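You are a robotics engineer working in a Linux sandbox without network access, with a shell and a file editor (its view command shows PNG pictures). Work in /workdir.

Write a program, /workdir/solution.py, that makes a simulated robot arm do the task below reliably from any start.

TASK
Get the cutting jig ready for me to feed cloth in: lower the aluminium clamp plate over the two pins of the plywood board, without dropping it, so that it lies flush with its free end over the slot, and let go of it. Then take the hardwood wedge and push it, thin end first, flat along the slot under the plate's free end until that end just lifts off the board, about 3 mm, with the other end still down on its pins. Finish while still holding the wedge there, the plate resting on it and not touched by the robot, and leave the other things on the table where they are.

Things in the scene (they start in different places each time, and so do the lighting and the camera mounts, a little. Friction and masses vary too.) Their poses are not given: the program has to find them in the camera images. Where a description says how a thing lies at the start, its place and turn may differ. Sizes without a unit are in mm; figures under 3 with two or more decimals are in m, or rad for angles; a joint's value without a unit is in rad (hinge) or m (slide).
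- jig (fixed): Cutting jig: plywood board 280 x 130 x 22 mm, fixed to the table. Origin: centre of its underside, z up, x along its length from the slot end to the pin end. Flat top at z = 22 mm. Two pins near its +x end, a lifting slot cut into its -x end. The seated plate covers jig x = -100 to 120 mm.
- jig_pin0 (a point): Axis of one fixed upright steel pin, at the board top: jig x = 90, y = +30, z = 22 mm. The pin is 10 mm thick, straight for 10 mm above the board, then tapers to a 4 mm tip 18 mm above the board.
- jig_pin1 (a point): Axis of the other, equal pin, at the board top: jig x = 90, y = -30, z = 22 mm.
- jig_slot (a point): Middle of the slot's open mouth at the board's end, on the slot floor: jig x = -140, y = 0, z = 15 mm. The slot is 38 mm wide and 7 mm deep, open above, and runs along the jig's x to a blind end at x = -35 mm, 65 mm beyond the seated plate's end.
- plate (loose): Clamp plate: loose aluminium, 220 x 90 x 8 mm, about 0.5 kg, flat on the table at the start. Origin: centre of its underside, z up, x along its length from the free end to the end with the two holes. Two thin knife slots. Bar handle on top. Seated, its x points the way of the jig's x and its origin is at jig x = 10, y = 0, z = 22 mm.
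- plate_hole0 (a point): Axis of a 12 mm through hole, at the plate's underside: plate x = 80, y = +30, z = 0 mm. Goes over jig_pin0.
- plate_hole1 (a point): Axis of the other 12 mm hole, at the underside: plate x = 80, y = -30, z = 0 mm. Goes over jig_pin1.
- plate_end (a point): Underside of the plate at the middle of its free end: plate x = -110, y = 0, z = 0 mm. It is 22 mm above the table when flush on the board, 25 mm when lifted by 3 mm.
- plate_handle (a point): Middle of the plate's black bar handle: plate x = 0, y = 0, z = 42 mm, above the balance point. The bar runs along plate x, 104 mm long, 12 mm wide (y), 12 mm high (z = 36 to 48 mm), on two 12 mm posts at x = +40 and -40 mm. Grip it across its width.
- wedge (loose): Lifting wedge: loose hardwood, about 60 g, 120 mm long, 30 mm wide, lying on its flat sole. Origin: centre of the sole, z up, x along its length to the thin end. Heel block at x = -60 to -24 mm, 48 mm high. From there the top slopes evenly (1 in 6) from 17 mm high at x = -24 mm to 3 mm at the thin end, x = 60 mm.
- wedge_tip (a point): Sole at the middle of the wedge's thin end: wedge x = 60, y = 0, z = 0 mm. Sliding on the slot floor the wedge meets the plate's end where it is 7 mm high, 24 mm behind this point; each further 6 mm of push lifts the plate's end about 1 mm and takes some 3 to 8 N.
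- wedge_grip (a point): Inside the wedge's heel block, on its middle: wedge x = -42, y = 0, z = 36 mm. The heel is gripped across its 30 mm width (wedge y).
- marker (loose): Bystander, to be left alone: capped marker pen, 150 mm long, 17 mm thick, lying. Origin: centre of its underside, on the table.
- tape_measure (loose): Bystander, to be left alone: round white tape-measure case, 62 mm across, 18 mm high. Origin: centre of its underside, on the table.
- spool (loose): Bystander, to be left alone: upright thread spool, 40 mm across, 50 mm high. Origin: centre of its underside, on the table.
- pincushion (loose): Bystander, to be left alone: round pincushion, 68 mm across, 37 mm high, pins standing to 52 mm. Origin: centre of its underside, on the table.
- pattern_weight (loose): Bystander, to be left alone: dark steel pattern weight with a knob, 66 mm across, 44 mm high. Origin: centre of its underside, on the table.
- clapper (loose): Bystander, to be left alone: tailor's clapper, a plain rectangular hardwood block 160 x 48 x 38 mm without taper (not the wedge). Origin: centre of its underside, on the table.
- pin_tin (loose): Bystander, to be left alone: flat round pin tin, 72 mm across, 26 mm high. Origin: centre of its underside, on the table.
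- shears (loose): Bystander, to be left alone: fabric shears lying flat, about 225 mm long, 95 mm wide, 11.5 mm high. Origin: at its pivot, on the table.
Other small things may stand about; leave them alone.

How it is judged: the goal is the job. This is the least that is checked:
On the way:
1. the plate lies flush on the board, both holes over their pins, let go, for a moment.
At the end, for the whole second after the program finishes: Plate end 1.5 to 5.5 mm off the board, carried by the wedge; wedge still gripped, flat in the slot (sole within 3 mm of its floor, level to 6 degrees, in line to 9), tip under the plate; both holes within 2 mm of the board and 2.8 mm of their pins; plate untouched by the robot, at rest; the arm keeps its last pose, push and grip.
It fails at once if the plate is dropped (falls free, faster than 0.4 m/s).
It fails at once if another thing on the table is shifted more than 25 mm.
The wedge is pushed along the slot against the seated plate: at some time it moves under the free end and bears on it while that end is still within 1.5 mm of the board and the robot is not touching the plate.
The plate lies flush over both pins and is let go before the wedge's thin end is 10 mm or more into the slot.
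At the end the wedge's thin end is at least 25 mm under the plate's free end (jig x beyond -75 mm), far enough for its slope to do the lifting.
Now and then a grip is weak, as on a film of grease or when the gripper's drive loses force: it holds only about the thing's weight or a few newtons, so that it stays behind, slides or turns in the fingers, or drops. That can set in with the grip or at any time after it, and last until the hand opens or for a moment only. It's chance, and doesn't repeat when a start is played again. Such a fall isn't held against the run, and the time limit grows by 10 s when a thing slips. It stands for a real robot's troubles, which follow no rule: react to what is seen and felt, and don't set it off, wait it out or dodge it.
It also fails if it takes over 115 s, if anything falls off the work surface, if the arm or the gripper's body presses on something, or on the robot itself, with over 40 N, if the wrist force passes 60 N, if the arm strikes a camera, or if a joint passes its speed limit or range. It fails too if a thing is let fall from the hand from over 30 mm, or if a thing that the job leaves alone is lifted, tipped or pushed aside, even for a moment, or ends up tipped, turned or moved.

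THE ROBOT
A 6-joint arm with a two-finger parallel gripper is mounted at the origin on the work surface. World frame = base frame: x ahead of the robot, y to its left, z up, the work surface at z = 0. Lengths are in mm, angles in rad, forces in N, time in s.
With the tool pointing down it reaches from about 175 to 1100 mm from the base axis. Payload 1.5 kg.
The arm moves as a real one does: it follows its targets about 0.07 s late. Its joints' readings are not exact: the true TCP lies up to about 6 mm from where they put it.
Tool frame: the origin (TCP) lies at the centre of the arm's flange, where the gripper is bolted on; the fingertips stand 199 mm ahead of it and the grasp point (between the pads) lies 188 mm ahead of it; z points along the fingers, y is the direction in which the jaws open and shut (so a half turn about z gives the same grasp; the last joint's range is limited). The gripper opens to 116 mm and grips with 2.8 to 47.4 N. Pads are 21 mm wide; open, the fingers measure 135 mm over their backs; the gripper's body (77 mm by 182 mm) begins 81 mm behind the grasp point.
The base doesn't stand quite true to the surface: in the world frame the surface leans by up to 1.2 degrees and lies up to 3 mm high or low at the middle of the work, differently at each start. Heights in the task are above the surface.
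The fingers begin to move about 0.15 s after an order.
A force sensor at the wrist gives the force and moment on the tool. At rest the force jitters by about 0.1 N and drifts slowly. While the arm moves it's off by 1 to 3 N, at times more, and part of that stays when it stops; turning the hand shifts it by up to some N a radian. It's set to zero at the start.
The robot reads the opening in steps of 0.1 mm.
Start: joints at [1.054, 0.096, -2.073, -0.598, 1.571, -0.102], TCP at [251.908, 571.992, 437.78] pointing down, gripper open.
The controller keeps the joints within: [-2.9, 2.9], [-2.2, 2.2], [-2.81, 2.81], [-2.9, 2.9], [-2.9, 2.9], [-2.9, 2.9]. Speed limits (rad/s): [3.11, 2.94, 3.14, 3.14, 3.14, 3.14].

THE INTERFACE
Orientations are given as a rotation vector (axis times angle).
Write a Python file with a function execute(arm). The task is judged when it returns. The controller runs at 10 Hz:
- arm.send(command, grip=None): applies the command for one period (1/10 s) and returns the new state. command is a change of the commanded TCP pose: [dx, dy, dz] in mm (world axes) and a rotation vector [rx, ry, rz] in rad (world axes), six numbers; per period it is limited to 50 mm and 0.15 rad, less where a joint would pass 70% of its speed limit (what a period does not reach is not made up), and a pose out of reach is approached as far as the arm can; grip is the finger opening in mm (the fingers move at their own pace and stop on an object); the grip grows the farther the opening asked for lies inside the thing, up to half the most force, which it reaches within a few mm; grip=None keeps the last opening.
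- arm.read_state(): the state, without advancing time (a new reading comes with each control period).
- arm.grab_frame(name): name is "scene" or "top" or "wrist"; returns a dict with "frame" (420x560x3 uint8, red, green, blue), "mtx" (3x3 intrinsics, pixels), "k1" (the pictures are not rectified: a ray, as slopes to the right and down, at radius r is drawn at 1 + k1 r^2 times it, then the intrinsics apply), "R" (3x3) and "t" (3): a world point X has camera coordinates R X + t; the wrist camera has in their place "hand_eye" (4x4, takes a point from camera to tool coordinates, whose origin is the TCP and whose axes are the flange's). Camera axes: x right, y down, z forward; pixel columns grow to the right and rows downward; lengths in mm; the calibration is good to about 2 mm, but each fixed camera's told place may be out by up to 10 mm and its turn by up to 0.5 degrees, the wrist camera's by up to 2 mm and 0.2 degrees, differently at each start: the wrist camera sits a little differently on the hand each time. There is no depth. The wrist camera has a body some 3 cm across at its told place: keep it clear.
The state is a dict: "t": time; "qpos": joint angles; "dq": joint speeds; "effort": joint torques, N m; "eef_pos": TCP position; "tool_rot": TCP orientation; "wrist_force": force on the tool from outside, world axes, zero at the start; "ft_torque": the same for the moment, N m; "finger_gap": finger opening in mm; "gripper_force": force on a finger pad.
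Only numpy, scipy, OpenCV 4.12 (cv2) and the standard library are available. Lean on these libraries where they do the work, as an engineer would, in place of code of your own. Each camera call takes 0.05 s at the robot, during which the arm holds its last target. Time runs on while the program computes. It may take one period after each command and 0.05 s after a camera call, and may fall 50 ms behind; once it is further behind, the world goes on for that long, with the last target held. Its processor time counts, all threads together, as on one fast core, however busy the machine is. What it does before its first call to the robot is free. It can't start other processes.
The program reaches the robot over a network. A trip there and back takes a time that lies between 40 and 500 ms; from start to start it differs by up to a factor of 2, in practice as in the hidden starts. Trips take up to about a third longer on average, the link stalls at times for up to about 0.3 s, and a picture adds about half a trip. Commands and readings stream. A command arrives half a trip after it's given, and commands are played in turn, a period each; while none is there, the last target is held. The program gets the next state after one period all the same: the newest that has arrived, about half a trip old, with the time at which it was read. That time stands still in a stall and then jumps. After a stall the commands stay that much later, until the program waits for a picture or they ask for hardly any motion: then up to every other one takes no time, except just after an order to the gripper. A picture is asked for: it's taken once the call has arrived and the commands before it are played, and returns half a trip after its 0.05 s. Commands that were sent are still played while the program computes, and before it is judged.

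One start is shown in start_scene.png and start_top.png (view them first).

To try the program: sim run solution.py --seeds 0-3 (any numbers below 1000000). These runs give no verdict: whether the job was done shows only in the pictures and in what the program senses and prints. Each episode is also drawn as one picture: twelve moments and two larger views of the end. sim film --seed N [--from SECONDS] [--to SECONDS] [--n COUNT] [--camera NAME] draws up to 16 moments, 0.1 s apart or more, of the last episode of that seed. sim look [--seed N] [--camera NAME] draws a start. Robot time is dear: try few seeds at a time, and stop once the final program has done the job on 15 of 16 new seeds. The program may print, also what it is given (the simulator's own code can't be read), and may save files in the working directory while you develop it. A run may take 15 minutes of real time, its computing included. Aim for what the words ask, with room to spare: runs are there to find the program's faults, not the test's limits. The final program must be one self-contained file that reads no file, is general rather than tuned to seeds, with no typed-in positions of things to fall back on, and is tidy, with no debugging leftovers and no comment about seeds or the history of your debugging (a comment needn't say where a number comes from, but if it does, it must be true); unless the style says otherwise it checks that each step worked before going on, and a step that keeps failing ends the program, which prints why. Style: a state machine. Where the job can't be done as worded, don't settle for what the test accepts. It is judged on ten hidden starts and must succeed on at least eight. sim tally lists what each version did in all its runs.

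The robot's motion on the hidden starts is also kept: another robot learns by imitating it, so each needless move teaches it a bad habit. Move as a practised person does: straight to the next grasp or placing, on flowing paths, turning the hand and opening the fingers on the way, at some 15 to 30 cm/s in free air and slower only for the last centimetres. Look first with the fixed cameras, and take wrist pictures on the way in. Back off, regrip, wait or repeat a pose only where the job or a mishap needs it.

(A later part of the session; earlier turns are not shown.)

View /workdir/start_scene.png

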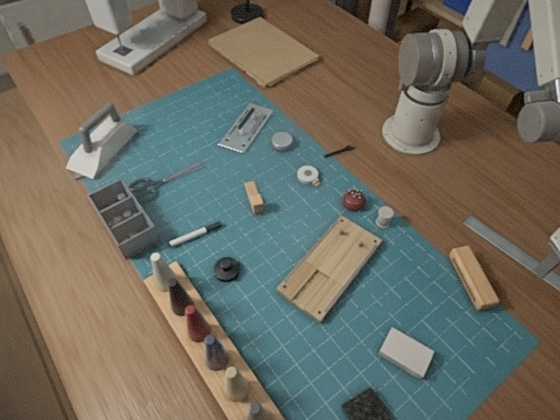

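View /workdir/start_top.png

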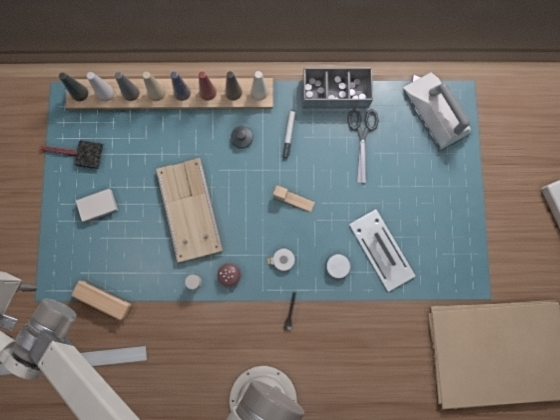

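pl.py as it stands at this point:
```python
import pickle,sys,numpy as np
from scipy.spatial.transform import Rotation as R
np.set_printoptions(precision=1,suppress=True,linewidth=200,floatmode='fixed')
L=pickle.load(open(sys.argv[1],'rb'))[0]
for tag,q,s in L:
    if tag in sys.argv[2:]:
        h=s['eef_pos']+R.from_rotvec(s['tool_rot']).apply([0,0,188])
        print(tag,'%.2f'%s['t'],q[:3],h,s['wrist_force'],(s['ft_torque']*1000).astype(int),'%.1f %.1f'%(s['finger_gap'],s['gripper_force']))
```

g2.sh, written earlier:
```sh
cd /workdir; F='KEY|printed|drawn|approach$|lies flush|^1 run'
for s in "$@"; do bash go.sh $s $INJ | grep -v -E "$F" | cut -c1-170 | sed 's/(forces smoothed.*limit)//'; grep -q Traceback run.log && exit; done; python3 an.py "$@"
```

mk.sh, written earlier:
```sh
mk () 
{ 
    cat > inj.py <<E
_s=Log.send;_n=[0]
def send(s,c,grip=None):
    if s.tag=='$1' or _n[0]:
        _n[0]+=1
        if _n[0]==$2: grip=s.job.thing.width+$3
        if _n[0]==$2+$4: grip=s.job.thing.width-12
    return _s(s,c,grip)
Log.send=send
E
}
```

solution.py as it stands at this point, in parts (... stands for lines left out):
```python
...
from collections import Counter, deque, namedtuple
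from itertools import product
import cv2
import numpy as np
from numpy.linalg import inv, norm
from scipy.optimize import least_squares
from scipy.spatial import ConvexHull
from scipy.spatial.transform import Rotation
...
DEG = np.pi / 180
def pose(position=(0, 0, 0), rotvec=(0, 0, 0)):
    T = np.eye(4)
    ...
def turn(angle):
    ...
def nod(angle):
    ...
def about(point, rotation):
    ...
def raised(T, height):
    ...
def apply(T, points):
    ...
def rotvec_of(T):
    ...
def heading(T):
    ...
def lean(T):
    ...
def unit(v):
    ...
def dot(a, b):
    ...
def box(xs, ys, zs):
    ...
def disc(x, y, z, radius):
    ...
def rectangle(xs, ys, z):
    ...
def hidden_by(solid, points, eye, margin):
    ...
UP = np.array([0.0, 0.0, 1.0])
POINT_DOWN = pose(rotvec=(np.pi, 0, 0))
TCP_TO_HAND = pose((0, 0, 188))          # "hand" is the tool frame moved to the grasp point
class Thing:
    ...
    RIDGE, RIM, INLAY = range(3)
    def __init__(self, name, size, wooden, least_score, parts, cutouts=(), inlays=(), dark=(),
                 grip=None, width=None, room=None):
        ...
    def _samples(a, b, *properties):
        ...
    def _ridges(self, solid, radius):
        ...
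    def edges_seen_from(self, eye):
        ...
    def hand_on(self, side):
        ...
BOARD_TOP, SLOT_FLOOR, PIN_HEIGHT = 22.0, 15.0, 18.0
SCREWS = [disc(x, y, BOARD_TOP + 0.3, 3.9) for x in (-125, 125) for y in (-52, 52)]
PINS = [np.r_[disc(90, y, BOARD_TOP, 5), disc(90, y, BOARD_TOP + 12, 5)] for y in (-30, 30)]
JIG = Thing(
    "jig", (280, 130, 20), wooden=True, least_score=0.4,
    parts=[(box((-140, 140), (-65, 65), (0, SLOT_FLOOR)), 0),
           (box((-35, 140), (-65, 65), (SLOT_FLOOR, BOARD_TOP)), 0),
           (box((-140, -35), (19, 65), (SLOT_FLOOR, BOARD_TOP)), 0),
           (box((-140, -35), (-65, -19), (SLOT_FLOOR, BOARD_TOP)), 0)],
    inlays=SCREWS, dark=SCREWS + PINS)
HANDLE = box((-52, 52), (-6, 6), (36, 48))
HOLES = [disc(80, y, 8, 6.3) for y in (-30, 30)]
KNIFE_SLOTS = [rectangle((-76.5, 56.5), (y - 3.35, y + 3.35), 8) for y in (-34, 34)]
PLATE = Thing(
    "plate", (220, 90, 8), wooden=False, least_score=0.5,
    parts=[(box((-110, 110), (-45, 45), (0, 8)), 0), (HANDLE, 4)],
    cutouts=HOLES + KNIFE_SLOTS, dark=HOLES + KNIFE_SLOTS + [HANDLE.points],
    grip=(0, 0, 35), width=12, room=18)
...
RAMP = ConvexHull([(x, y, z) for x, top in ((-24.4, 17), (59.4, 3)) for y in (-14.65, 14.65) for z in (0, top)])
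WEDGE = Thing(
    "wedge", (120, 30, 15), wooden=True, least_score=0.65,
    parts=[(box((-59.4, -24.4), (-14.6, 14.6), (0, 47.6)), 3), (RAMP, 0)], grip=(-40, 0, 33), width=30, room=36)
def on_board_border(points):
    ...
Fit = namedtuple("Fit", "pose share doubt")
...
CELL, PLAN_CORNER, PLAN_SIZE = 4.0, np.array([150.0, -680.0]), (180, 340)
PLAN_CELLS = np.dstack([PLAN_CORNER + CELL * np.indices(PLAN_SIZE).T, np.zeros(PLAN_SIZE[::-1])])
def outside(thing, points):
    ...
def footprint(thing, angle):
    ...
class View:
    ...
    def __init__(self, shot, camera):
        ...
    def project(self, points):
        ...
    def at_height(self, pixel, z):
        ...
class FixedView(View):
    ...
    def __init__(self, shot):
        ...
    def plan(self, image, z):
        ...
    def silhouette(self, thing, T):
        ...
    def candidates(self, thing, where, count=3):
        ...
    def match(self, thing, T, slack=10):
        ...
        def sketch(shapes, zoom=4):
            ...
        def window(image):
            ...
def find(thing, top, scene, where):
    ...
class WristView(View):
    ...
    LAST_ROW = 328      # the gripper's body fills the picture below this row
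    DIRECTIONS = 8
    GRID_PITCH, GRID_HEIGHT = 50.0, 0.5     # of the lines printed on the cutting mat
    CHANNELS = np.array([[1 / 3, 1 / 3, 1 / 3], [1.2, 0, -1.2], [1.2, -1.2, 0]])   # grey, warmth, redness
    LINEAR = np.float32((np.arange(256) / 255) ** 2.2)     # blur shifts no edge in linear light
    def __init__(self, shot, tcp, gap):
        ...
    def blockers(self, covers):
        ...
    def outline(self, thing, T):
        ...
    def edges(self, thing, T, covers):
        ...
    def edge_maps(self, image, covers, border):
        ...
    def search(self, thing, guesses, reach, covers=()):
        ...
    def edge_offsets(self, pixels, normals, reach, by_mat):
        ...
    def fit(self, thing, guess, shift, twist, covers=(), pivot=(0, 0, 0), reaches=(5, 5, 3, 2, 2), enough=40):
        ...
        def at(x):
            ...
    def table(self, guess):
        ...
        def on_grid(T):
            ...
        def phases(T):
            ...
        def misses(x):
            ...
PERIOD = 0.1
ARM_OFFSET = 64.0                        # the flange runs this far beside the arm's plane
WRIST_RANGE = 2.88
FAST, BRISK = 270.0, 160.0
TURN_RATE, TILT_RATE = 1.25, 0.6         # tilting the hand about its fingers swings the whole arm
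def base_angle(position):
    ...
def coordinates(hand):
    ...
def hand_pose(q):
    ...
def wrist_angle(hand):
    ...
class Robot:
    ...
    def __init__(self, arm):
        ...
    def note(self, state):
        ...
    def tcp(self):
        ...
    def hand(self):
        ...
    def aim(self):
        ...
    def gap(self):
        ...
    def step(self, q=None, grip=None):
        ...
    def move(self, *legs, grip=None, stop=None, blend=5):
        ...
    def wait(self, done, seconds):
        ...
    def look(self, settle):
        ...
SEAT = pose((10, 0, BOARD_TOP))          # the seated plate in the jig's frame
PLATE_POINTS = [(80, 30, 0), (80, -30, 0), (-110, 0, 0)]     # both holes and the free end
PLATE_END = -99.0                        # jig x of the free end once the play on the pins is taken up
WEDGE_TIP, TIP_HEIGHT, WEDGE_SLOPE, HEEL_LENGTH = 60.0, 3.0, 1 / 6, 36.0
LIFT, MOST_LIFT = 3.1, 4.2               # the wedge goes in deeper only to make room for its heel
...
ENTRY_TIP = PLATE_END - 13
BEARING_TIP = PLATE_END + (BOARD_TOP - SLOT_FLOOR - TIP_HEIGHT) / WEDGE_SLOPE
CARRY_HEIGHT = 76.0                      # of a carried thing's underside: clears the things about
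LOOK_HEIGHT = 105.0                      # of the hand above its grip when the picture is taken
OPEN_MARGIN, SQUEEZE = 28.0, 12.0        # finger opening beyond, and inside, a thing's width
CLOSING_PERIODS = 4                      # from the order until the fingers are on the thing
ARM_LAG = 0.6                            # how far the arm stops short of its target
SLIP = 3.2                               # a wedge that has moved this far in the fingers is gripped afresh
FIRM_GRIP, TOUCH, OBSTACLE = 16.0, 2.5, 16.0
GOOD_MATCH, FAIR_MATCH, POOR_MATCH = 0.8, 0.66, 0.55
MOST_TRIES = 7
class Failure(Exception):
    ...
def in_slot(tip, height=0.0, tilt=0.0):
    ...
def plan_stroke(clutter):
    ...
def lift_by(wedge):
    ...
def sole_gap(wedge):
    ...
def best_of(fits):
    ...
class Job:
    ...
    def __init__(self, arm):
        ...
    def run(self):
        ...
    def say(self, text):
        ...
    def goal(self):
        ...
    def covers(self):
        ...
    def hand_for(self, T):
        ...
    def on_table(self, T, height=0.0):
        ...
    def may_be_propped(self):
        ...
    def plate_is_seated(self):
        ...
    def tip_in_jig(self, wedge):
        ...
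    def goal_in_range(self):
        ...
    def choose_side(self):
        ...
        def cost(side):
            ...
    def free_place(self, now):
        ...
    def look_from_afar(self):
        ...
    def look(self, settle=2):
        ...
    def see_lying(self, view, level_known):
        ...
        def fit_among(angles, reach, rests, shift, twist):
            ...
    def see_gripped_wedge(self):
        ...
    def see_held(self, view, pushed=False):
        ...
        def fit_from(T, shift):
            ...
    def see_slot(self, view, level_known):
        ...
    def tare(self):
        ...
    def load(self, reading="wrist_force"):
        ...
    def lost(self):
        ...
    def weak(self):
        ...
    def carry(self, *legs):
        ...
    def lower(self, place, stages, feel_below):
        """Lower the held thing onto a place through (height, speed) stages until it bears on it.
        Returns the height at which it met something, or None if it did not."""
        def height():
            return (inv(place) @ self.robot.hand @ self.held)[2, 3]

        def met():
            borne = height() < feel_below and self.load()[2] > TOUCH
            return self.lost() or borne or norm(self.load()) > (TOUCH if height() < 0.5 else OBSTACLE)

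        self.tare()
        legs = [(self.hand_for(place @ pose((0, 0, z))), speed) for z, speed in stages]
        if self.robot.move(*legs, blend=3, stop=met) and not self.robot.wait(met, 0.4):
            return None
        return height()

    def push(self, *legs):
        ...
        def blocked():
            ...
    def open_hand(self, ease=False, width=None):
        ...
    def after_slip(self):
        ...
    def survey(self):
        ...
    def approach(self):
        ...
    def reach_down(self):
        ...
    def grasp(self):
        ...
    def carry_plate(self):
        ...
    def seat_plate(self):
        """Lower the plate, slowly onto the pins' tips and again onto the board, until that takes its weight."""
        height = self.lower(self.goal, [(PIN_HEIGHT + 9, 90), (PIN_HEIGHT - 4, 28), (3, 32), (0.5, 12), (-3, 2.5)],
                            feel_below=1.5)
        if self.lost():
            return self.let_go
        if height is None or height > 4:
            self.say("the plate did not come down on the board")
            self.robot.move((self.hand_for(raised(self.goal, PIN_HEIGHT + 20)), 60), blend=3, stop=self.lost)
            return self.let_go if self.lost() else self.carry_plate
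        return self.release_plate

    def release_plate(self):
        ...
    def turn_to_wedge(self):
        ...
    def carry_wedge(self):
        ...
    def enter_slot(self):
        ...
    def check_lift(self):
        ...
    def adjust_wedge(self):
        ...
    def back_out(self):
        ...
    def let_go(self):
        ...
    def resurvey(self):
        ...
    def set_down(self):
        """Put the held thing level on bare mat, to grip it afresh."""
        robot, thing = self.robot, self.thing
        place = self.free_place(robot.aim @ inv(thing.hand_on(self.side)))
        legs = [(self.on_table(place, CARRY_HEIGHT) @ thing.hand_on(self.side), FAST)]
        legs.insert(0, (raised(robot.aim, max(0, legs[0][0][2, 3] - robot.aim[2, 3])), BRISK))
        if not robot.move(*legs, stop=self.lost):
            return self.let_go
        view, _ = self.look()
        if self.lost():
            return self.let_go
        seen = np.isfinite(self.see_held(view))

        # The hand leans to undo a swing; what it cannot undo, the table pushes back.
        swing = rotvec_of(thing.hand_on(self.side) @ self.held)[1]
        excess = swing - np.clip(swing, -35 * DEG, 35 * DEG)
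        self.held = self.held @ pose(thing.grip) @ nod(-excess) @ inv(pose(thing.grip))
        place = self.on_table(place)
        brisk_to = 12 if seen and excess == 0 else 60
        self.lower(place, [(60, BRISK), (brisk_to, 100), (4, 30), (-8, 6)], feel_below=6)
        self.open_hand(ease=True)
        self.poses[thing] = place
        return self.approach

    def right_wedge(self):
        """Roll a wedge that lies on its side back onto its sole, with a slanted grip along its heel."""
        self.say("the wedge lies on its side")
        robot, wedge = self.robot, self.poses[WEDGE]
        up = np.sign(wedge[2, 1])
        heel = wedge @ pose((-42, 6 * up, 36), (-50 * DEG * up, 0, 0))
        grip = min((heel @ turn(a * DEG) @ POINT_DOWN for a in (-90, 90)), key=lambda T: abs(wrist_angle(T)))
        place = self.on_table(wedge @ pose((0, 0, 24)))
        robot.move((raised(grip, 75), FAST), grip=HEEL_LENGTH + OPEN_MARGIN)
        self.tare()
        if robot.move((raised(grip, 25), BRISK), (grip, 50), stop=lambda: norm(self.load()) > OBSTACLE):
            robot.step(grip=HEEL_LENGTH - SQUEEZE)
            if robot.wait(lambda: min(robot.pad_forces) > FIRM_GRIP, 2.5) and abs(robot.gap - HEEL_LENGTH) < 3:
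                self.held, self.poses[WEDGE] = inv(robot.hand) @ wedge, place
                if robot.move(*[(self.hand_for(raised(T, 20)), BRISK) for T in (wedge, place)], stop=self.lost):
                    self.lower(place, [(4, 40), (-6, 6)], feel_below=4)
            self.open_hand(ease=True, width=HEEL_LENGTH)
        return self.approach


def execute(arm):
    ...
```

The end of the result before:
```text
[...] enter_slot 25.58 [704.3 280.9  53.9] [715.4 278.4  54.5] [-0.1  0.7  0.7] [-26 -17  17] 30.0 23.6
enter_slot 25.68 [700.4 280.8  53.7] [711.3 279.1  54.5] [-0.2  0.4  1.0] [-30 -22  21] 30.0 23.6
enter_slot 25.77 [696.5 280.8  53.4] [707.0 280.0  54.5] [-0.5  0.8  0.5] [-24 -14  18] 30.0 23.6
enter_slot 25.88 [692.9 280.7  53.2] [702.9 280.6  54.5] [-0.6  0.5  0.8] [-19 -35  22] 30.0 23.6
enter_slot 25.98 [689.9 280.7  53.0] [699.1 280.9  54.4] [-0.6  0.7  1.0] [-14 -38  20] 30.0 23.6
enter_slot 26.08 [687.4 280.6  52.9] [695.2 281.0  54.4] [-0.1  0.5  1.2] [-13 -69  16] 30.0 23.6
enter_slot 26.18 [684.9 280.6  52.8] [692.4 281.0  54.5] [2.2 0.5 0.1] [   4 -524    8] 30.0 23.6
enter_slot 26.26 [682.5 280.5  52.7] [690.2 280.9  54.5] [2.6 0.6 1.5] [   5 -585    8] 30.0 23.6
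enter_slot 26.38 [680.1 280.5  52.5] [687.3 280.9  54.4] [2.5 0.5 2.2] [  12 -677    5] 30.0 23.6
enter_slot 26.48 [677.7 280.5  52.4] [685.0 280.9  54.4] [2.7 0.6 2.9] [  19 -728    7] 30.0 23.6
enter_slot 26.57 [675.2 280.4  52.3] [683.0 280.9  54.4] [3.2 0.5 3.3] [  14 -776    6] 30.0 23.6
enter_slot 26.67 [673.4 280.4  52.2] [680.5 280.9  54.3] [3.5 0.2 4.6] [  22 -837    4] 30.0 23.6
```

```bash
cd /workdir && cp data/r220.pkl data/r2200.pkl; source mk.sh; export INJ=inj.py; mk carry_plate 1 2 5; bash g2.sh 220; python3 pl.py data/r220.pkl seat_plate release_plate | tail -16; python3 - <<'E'
import pickle,glob,os
from solution import *
np.set_printoptions(precision=1,suppress=True,linewidth=200)
for fn in sorted(glob.glob('data/r*.pkl'),key=os.path.getmtime)[-22:]:
    L,S,F=pickle.load(open(fn,'rb'))
    i=max(k for k,s in enumerate(S) if s[3]=='carry_plate');st=S[i][2];hand=pose(st['eef_pos'],st['tool_rot'])@TCP_TO_HAND
    b=lambda n:max([f for f in F if f[0]==i and f[1]==n],key=lambda f:f[3][1])[3][0]
    held=inv(hand)@b('plate');goal=b('jig')@SEAT
    R=[(t,q,s) for t,q,s in L if t in('seat_plate','release_plate')];f0=np.array(R[0][2]['wrist_force'])
    h=np.array([(inv(goal)@pose(s['eef_pos'],s['tool_rot'])@TCP_TO_HAND@held)[2,3] for t,q,s in R]);f=np.array([s['wrist_force'] for t,q,s in R])
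    k=norm(f,axis=1).argmax()
    print(fn[6:-4],'h at peak %.2f  lowest target %.2f'%(h[k],min((inv(goal)@hand_pose(q)@held)[2,3] for t,q,s in R)),f[k])
E
```

```text
seed 220: ran (34.38 s, 0.98 s of it while the program computed)
  peaks : {'wrist_N': 28.92, 'joint_speed': 0.27}
      8.9 s: the plate is slipping in the fingers
    8.9 set_down
    9.2 let_go
      9.2 s: the plate has slipped
    32.2 check_lift side 3 [47.03 -0.37  1.55 -0.04  0.21 -0.01] [3.22 0.22 3.2 ]
     32.9 s: done: the wedge holds the plate's end about 2.9 mm off the board
    END [-1.06 -0.16  0.04 -0.05  0.03  0.04] [ 4.37 -0.25  6.02]
220 {'seat_plate': 10, 'release_plate': 29} q6max 1.49 [('carry_plate', 8.6, 0.0, 12.3), ('carry_plate', 8.7, 0.0, 13.8), ('carry_plate', 8.8, 0.5, 14.0), ('carry_plate', 8.9, 0.0, 14.0)]  onset 19-22 mm before end shares p0.98 p0.99 p0.95 j0.97 p0.96 w0.87 w0.85 w0.96 j0.96 j0.91 w0.83
seat_plate 18.95 [507.9 279.0  62.4] [507.3 278.7  65.2] [-1.4  1.0 -5.2] [-30 255  29] 11.7 23.7
seat_plate 19.05 [507.9 279.0  62.1] [507.3 278.7  63.6] [-1.4  0.5 -5.4] [-37 247  20] 11.7 23.7
seat_plate 19.15 [507.9 279.0  61.8] [507.3 278.8  62.8] [-1.8  0.8 -5.3] [-26 299  37] 11.7 23.7
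seat_plate 19.24 [507.9 279.0  61.6] [507.3 278.8  62.5] [-2.0  0.9 -5.1] [-29 348  25] 11.7 23.7
seat_plate 19.35 [507.9 279.0  61.4] [507.3 278.8  62.2] [-2.0  0.9 -5.0] [-32 383  31] 11.7 23.7
seat_plate 19.45 [507.9 279.0  61.1] [507.4 278.8  62.0] [-2.1  0.6 -5.2] [-30 404  34] 11.7 23.7
seat_plate 19.50 [508.0 279.0  60.9] [507.4 278.8  61.9] [-2.2  1.0 -5.0] [-24 400  31] 11.7 23.7
seat_plate 19.50 [508.0 279.1  60.6] [507.4 278.8  61.9] [-2.2  1.0 -5.0] [-24 400  31] 11.7 23.7
seat_plate 19.74 [508.0 279.1  60.4] [507.4 278.8  61.5] [-9.2 -1.7  4.2] [-510 1793   53] 11.7 23.7
release_plate 19.86 [508.0 279.1  60.2] [507.4 278.8  61.5] [-10.7  -2.3   5.6] [-607 2032   47] 11.7 23.7
release_plate 19.94 [507.4 278.8  62.1] [507.4 278.8  61.5] [-10.6  -2.3   5.7] [-610 2029   50] 11.7 23.7
release_plate 20.05 [507.4 278.8  62.1] [507.4 278.9  61.5] [-14.2  -3.8  10.2] [-899 2751   55] 11.7 23.7
release_plate 20.15 [507.4 278.8  62.1] [507.5 278.9  61.5] [-20.7  -6.5  18.8] [-1437  4044    69] 11.7 23.7
release_plate 20.25 [507.4 278.8  62.1] [507.5 278.9  61.5] [-21.1  -6.6  19.2] [-1470  4129    73] 11.7 23.7
release_plate 20.33 [507.4 278.8  62.1] [507.9 279.0  61.7] [ 0.1  0.0 -0.0] [-71 -46  22] 13.2 0.0
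release_plate 20.45 [507.4 278.8  62.1] [508.8 279.3  62.2] [-0.4  0.7  0.2] [-27  10  23] 25.9 0.0
19 h at peak 0.25  lowest target -1.04 [-15.5  -6.4   9.6]
13 h at peak -0.09  lowest target -0.81 [-15.9  -4.    7.7]
16 h at peak 0.17  lowest target -0.78 [-9.9 -1.9  1.7]
181 h at peak 0.27  lowest target -0.78 [-13.6  -1.4   8.8]
15 h at peak -0.50  lowest target -1.26 [-10.4   0.5   1.7]
17 h at peak -0.39  lowest target -2.52 [-10.9  -9.   13.7]
18 h at peak -0.96  lowest target -1.52 [-8.9 -3.3  1.4]
20 h at peak 21.49  lowest target -1.30 [ 2.2 -0.7 -6. ]
21 h at peak 0.35  lowest target -0.34 [-8.1 -5.1  0.5]
22 h at peak -0.13  lowest target -1.02 [-13.4  -3.1   6.9]
23 h at peak -0.15  lowest target -1.04 [-10.9  -2.9   0.9]
129 h at peak -0.59  lowest target -2.52 [-11.7  -0.8  13.2]
184 h at peak 0.58  lowest target -0.56 [-8.6 -0.  -0.6]
30 h at peak -0.54  lowest target -1.55 [-17.5  -3.4  13.5]
31 h at peak 0.38  lowest target -0.27 [-12.3 -10.    3.6]
33 h at peak -0.14  lowest target -1.50 [-13.2  -8.2  10.2]
34 h at peak -0.75  lowest target -2.01 [-9.5 -2.9  7.2]
32 h at peak 0.29  lowest target -1.51 [-14.5  -1.3  18.1]
204 h at peak 0.31  lowest target -0.55 [-18.1  -7.    7.3]
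206 h at peak -0.17  lowest target -1.30 [-17.6  -0.5  12.3]
2200 h at peak -0.18  lowest target -0.83 [-11.7  -4.1   2.1]
220 h at peak -0.47  lowest target -1.79 [-21.1  -6.6  19.2]
```

```bash
cd /workdir && python3 - <<'E'
p=open('p3.py').read()
def rep(a,b):
    global p
    assert p.count(a)==1,a
    p=p.replace(a,b)
rep("(0.5, 12), (-3, 2.5)]","(0.5, 12), (-3, 1.2)]")
rep("(4, 30), (-8, 6)]","(4, 30), (1, 5), (-8, 2.5)]")
rep("[(4, 40), (-6, 6)]","[(4, 40), (-6, 4)]")
rep('''        Returns the height at which it met something, or None if it did not."""''','''        The last stage has to creep, as the arm goes on pressing until the order to stop reaches it.
        Returns the height at which it met something, or None if it did not."""''')
open('p3.py','w').write(p)
E
cat p1.py p2.py p3.py > solution.py; md5sum solution.py; for r in 228-231 232-235; do sim run solution.py --seeds $r | tee -a final.log | sed 's/(forces smoothed.*limit)//' | grep -v -E "printed|lies flush|drawn"; done
```

```text
cff49998d25605e331e6b1c4a2f076c9  solution.py
seed 228: ran (30.92 s, 0.92 s of it while the program computed)
  peaks : {'wrist_N': 36.45, 'joint_speed': 0.31}
     12.7 s: the plate did not come down on the board
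     29.5 s: done: the wedge holds the plate's end about 3.0 mm off the board
seed 229: ran (31.32 s, 0.88 s of it while the program computed)
  peaks : {'wrist_N': 5.44, 'joint_speed': 0.3}
     11.7 s: the board's end does not show past the plate
     12.9 s: the board's end does not show past the plate
     29.9 s: done: the wedge holds the plate's end about 2.9 mm off the board
seed 230: ran (37.33 s, 0.78 s of it while the program computed)
  peaks : {'wrist_N': 6.78, 'joint_speed': 0.43}
     17.6 s: the wrist cannot turn the wedge far enough in one grip
     35.9 s: done: the wedge holds the plate's end about 3.0 mm off the board
seed 231: ran (30.44 s, 0.63 s of it while the program computed)
  peaks : {'wrist_N': 8.84, 'joint_speed': 0.44}
     29.0 s: done: the wedge holds the plate's end about 3.0 mm off the board
4 run
seed 232: ran (59.47 s, 1.42 s of it while the program computed)
  peaks : {'wrist_N': 47.73, 'joint_speed': 0.34}
     15.7 s: something stands behind the slot: the wedge has to start heel up and level out past it
     31.4 s: the wedge has slipped
     40.4 s: the wedge has not gone in under the plate
     43.6 s: the wedge is slipping in the fingers
     58.0 s: done: the wedge holds the plate's end about 3.2 mm off the board
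seed 233: ran (41.78 s, 0.82 s of it while the program computed)
  peaks : {'wrist_N': 11.9, 'joint_speed': 0.48}
     21.3 s: the wrist cannot turn the wedge far enough in one grip
     40.3 s: done: the wedge holds the plate's end about 3.2 mm off the board
seed 234: ran (29.59 s, 0.62 s of it while the program computed)
  peaks : {'wrist_N': 7.83, 'joint_speed': 0.51}
     28.1 s: done: the wedge holds the plate's end about 2.9 mm off the board
seed 235: ran (28.07 s, 0.7 s of it while the program computed)
  peaks : {'wrist_N': 9.6, 'joint_speed': 0.21}
     26.5 s: done: the wedge holds the plate's end about 3.4 mm off the board
4 run
```

```bash
cd /workdir && sim film --seed 232 --from 22 --to 44.5 --n 16 --camera wrist | tail -1; cp $(ls -t pics/part_*_232.png | head -1) m.png; sim film --seed 228 --from 10 --to 17.5 --n 16 --camera wrist | tail -1; cp $(ls -t pics/part_*_228.png | head -1) m2.png; cp pics/film_*_232.png m3.png
```

View /workdir/m.png

View /workdir/m3.png

View /workdir/m2.png

```text
picture: /workdir/pics/part_4_232.png
picture: /workdir/pics/part_5_228.png
```

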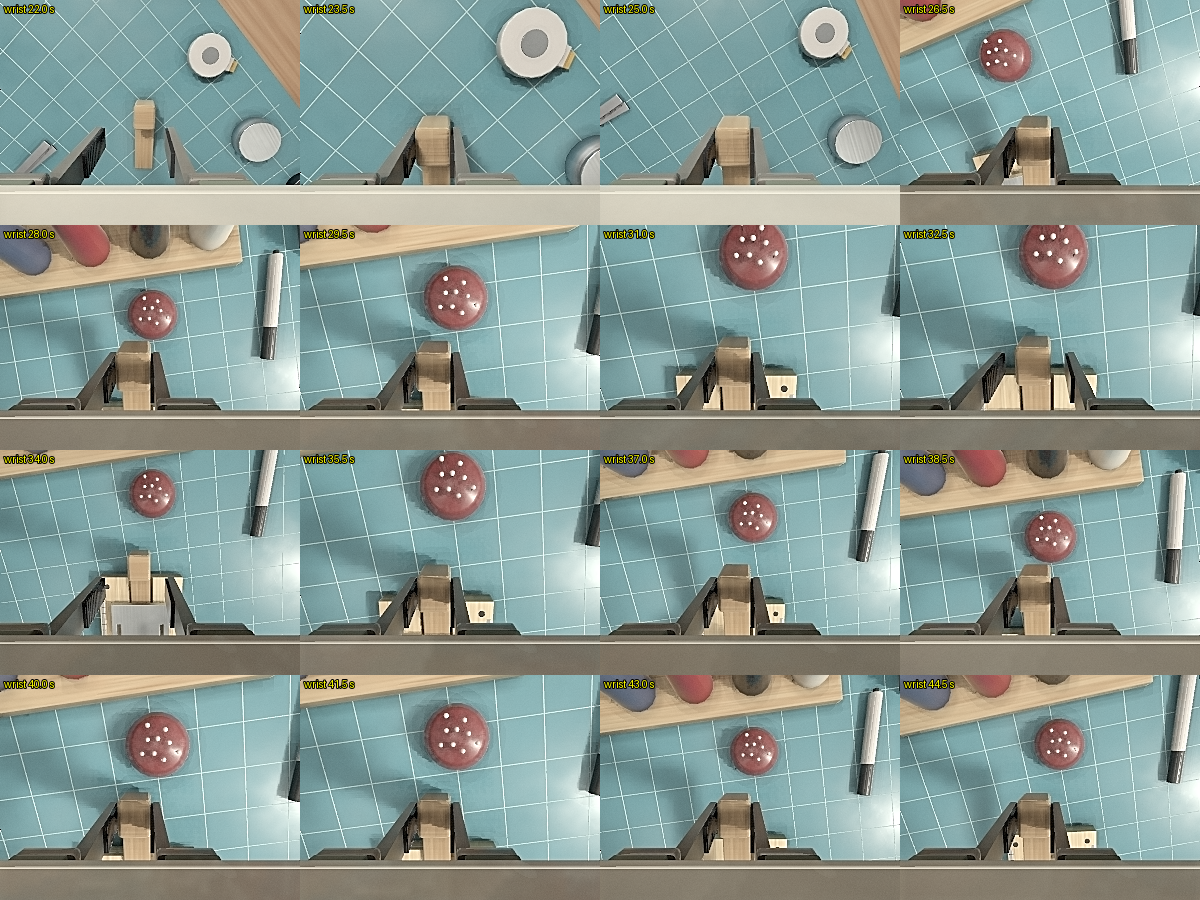

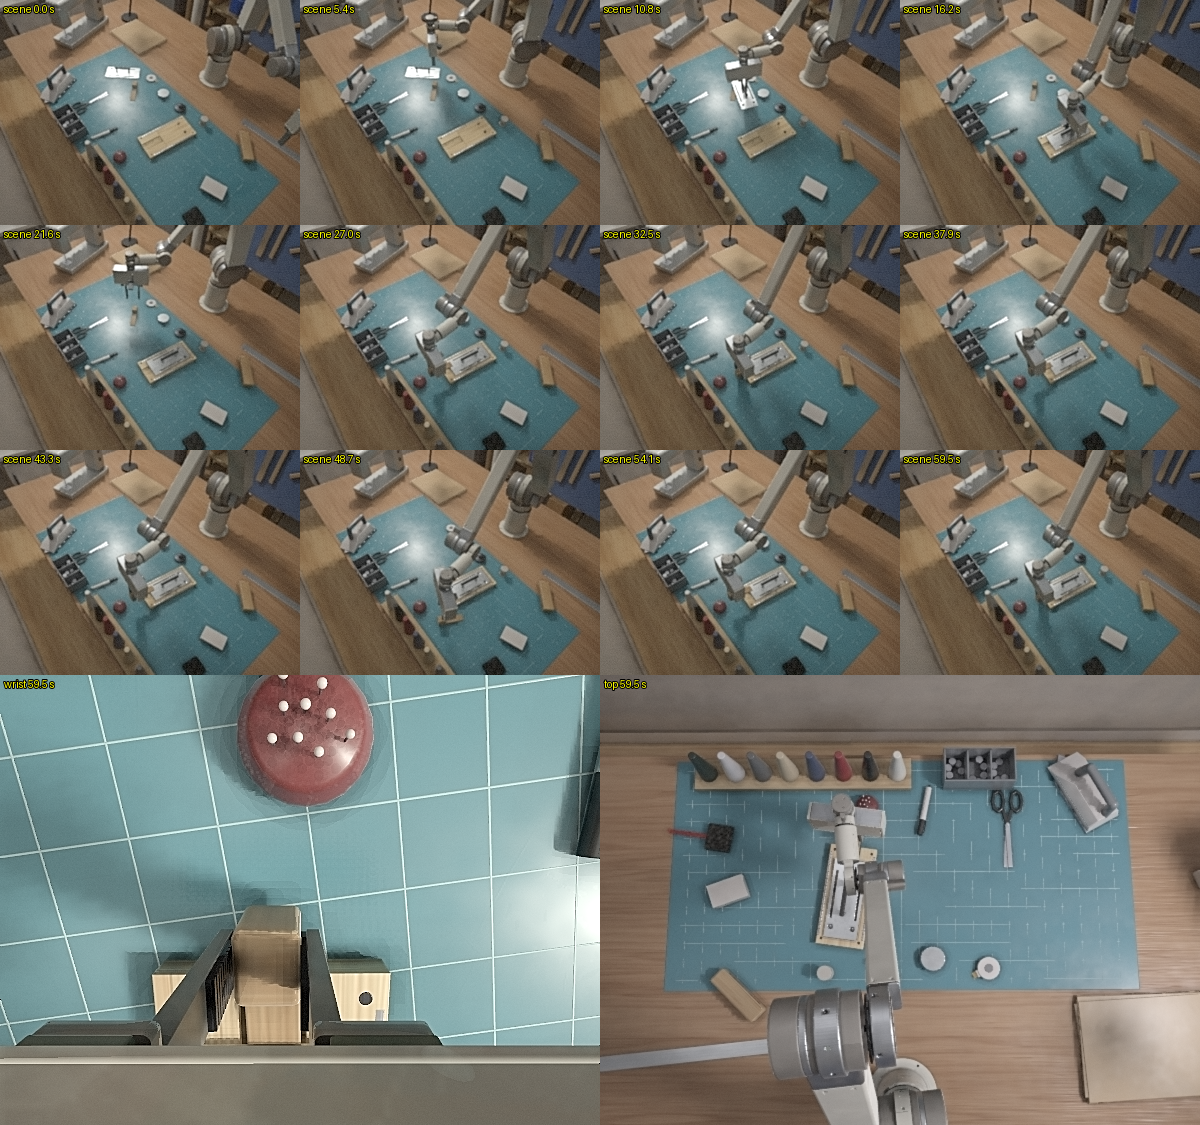

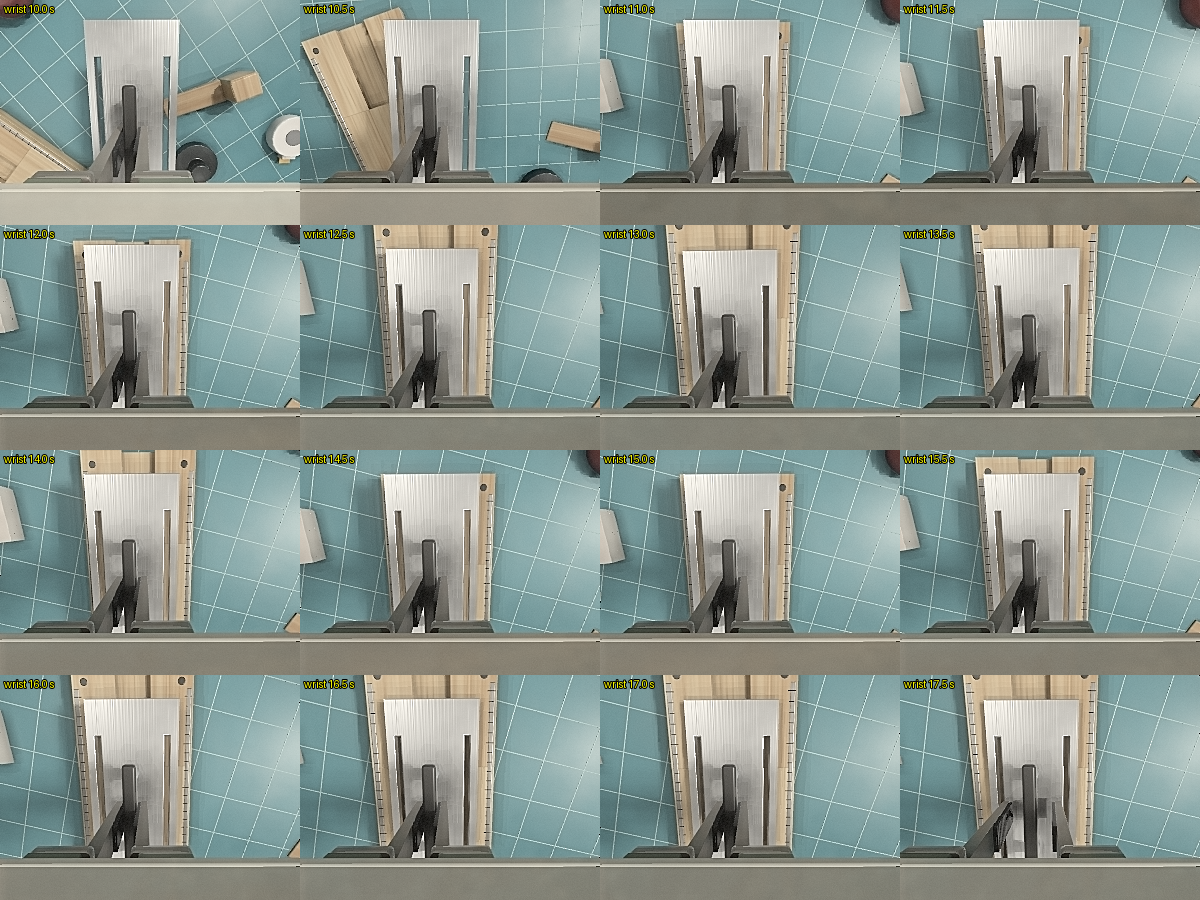

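```bash
cd /workdir && bash g2.sh 228 229; source mk.sh; export INJ=inj.py; mk enter_slot 20 1.5 13; bash g2.sh 232; python3 - <<'E'
import pickle
from solution import *
np.set_printoptions(precision=2,suppress=True,linewidth=200)
for sd in (228,229):
  L,S,F=pickle.load(open(f'data/r{sd}.pkl','rb'))
  ref=max([f for f in F if f[1]=='jig' and S[f[0]][3]=='carry_plate'],key=lambda f:(f[0],f[3][1]))[3][0]
  for i,n,g,f,c in F:
    if n=='jig' and S[i][3]=='carry_plate':
        d=inv(ref)@f[0];e=inv(ref)@g;print(sd,i,'%.2f'%f[1],f[2],'guess',e[:3,3],'%.1f'%(heading(e)/DEG),'fit',d[:3,3],rotvec_of(d)/DEG)
L,S,F=pickle.load(open(f'data/r232.pkl','rb'))
ref=max([f for f in F if f[1]=='jig'],key=lambda f:(f[0],f[3][1]))[3][0]
for i,n,g,f,c in F:
    if n=='wedge' and i>7 and S[i][3] in('approach','grasp'):
        d=inv(ref)@f[0];print(i,S[i][3],'%.2f'%f[1],f[2],(inv(ref)@g)[:3,3],d[:3,3],rotvec_of(d)/DEG)
E
```

```text
seed 228: ran (29.57 s, 0.67 s of it while the program computed)
  peaks : {'wrist_N': 8.76, 'joint_speed': 0.31}
     19.9 s: no firm grip on the wedge
    27.5 check_lift side 3 [50.2  -0.13  0.89  0.01  0.11  0.  ] [ 1.72 -0.01 -1.69]
     28.1 s: done: the wedge holds the plate's end about 3.1 mm off the board
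    END [-0.47  0.09  0.09 -0.01  0.05  0.04] [ 1.5   0.35 -0.79]
seed 229: ran (33.27 s, 0.97 s of it while the program computed)
  peaks : {'wrist_N': 6.55, 'joint_speed': 0.3}
     11.7 s: the board's end does not show past the plate
     12.9 s: the board's end does not show past the plate
     23.7 s: no firm grip on the wedge
    31.2 check_lift side 3 [48.07 -0.22  0.93 -0.01  0.1  -0.01] [ 1.49 -0.35 -0.78]
     31.8 s: done: the wedge holds the plate's end about 3.1 mm off the board
    END [-1.22 -0.4  -0.08 -0.04  0.21 -0.05] [ 1.57 -0.12  0.25]
228 {} q6max 1.67 []  onset 20-24 mm before end shares p0.98 p0.96 j0.98 p0.91 w0.93 w0.89 w0.93 w0.76 j1.00 j0.91 w0.84
229 {} q6max 1.85 []  onset 18-23 mm before end shares p1.00 p0.93 j0.84 p0.95 j0.73 p0.96 j0.99 p1.00 w0.93 w0.83 w0.83 w0.83 j0.96 j0.96 w0.83
seed 232: ran (59.18 s, 1.46 s of it while the program computed)
  peaks : {'wrist_N': 24.21, 'joint_speed': 0.34}
     16.0 s: something stands behind the slot: the wedge has to start heel up and level out past it
    30.9 check_lift side 3 [47.06  0.36  0.78  0.01  0.07 -0.04] [ 0.36 -0.37  0.59]
    31.6 let_go
     31.6 s: the wedge has slipped
     36.9 s: no firm grip on the wedge
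    38.7 adjust_wedge
    40.1 back_out
     40.1 s: the wedge has not gone in under the plate
     43.3 s: the wedge is slipping in the fingers
    43.3 set_down
    56.9 check_lift side 3 [47.72  0.32  0.73  0.02  0.07 -0.03] [ 1.03 -0.66 -2.05]
     57.7 s: done: the wedge holds the plate's end about 3.3 mm off the board
    END [-1.41  0.08  0.48  0.01  0.19 -0.1 ] [ 0.69 -0.44 -2.07]
232 {'seat_plate': 17, 'release_plate': 24, 'adjust_wedge': 16, 'back_out': 18, 'set_down': 11} q6max 2.83 [('enter_slot', 30.0, 0.0, 31.2), ('enter_slot', 30.1, 0.0, 31.5), ('enter_slot', 30.1, 0.1, 31.5), ('enter_slot', 30.3, 0.1, 31.5), ('enter_slot', 30.4, 0.1, 31.5), ('enter_slot', 30.5, 0.1, 31.5)]  onset 18-22 mm before end shares p0.95 p0.83 j1.00 p0.92 w0.87 w0.76 w0.88 j0.82 j0.96 w0.97 w0.74 w0.80 w0.88 w0.78 w0.92 w0.81 w0.84 j0.84 j0.98 w0.77
228 3 0.98 [0.18 0.09 0.22] guess [ 1.84 -0.52  0.3 ] 0.3 fit [ 0.  0. -0.] [-0. -0.  0.]
228 3 0.98 [0.18 0.09 0.22] guess [ 1.83 -1.25  0.29] -0.7 fit [-0. -0. -0.] [ 0.  0. -0.]
228 3 0.98 [0.18 0.09 0.22] guess [2.62 0.2  0.32] 1.3 fit [ 0. -0.  0.] [ 0. -0.  0.]
229 3 0.82 [6.   0.13 0.23] guess [17.19 -0.14  1.11] 0.5 fit [17.19 -0.84  0.84] [-0.08  0.15 -0.  ]
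229 3 0.84 [2.17 0.12 0.23] guess [14.87 -1.59  1.1 ] -0.5 fit [15.01 -0.86  0.83] [-0.08  0.15 -0.01]
229 3 0.81 [6.   0.2  0.23] guess [20.34 -2.36  1.09] -1.5 fit [20.34 -0.84  0.82] [-0.08  0.15 -0.01]
229 4 0.73 [0.1  0.09 0.22] guess [-3.46  2.16  0.4 ] -0.0 fit [-3.69 -0.3   0.13] [-0.04  0.07 -0.02]
229 4 0.42 [0.13 0.12 0.3 ] guess [-3.46  1.42  0.4 ] -1.0 fit [-1.45  0.28  0.58] [-0.04  0.08 -1.86]
229 4 0.73 [0.1  0.09 0.22] guess [-3.46  2.16  0.4 ] 1.0 fit [-3.7  -0.3   0.13] [-0.04  0.07 -0.02]
229 5 0.99 [0.19 0.1  0.23] guess [4.31 0.28 0.21] -0.0 fit [0. 0. 0.] [0. 0. 0.]
229 5 0.99 [0.19 0.11 0.23] guess [ 3.52 -1.21  0.2 ] -1.0 fit [-0.   -0.01 -0.  ] [-0.  0. -0.]
229 5 0.84 [6.   0.17 0.24] guess [5.1  1.77 0.22] 1.0 fit [ 5.1  -0.02  0.01] [-0.   -0.   -0.01]
9 approach 0.72 [0.12 0.15 0.1 ] [-159.39    2.48   -0.05] [-155.85    2.77   -0.05] [-0.01 -0.05 -4.19]
9 approach 0.78 [0.12 0.12 0.1 ] [-160.27   -0.03   -0.01] [-155.86    2.27   -0.  ] [-0.01 -0.05 -4.81]
9 approach 0.39 [0.39 0.1  0.49] [-88.54  11.68  15.08] [-88.14  13.4   15.08] [-89.96   3.41  -3.48]
9 approach 0.38 [0.38 0.1  0.51] [-88.56   9.99  15.11] [-88.39  13.19  15.11] [-89.95   3.69  -3.76]
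9 approach 0.36 [0.41 0.1  0.48] [-88.51  14.2   15.03] [-88.04  13.59  15.03] [-89.97   3.12  -3.19]
9 approach 0.95 [1.77 0.29 1.42] [-159.75    2.46   14.95] [-158.79    2.82   17.43] [ 0.06 -0.78 -3.61]
9 approach 0.68 [0.24 0.2  0.74] [-161.43    3.25   22.92] [-163.72    2.96   33.62] [ 0.62  0.93 -3.93]
9 approach 0.74 [0.24 0.19 0.72] [-161.42    3.22   30.92] [-164.49    2.84   35.74] [ 0.33  1.35 -3.79]
9 approach 0.83 [0.27 0.28 1.28] [-158.3     3.22   21.94] [-159.94    2.56   18.11] [-1.41 -8.39 -2.97]
9 approach 0.79 [0.28 0.27 1.37] [-156.84    2.43    9.96] [-159.93    2.67   19.1 ] [-1.01 -6.83 -3.09]
9 approach 0.97 [0.18 0.29 1.44] [-157.85    2.45    7.95] [-156.71    2.54   17.05] [-0.49 -3.24 -3.39]
9 approach 0.66 [0.25 0.2  0.75] [-161.44    1.69   22.95] [-163.49    3.     33.01] [ 0.69  0.81 -3.96]
10 grasp 0.74 [0.14 0.1  0.1 ] [-156.71    2.51   17.05] [-156.08    3.94   17.08] [-0.49 -3.25 -3.47]
10 grasp 0.74 [0.14 0.1  0.1 ] [-155.98    3.63   17.03] [-156.06    3.93   17.03] [-0.49 -3.25 -3.47]
11 grasp 0.80 [0.14 0.09 0.1 ] [-156.08    3.97   17.08] [-156.28    3.85   17.08] [-0.49 -3.26 -3.43]
11 grasp 0.80 [0.14 0.09 0.1 ] [-156.73    4.02   17.08] [-156.28    3.86   17.11] [-0.49 -3.26 -3.42]
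14 approach 0.76 [0.16 0.11 0.1 ] [-167.34 -109.88    0.79] [-167.61 -109.61    0.81] [ -0.08   0.04 -15.12]
14 approach 0.76 [0.16 0.11 0.1 ] [-167.34 -109.88    0.79] [-167.62 -109.6     0.81] [ -0.08   0.04 -15.1 ]
14 approach 0.46 [0.23 0.1  0.19] [-190.34 -120.     15.88] [-186.47 -122.62   15.88] [89.55 -9.61 -9.7 ]
14 approach 0.42 [0.26 0.1  0.23] [-156.99  -72.59   15.14] [-155.52  -73.91   15.14] [89.77 -6.22 -6.31]
14 approach 0.40 [0.25 0.1  0.22] [-155.75  -74.6    15.18] [-155.3   -74.38   15.18] [89.74 -6.68 -6.77]
14 approach 0.92 [0.32 0.15 0.83] [-169.83 -109.1     8.77] [-167.9  -109.49    2.06] [ -0.85  -0.93 -15.1 ]
14 approach 0.84 [0.79 0.19 1.53] [-165.6  -110.27   10.81] [-164.34 -110.39    7.6 ] [  0.72  10.21 -15.06]
14 approach 0.86 [0.5  0.14 0.86] [-172.66 -107.33   22.72] [-168.99 -109.03    6.34] [ -0.12   1.28 -15.05]
14 approach 0.89 [0.32 0.2  0.82] [-171.99 -107.57   15.73] [-168.12 -109.33    2.75] [ -0.55  -0.85 -15.14]
14 approach 0.78 [0.39 0.16 1.39] [-158.61 -111.38   10.86] [-157.97 -112.28   -5.25] [ -1.45  -9.75 -14.94]
14 approach 0.91 [0.32 0.15 0.83] [-169.83 -109.1     8.77] [-167.93 -109.48    2.2 ] [ -0.89  -0.93 -15.07]
14 approach 0.79 [0.68 0.33 1.44] [-161.3  -110.54   22.83] [-158.97 -112.47   -1.63] [ -3.28  -9.5  -14.33]
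15 grasp 0.81 [0.13 0.15 0.1 ] [-167.91 -109.51   -0.26] [-165.55 -109.08   -0.26] [ -0.03   0.08 -15.15]
15 grasp 0.81 [0.13 0.15 0.1 ] [-165.1  -109.08   -0.25] [-165.55 -109.07   -0.25] [ -0.03   0.08 -15.15]
```

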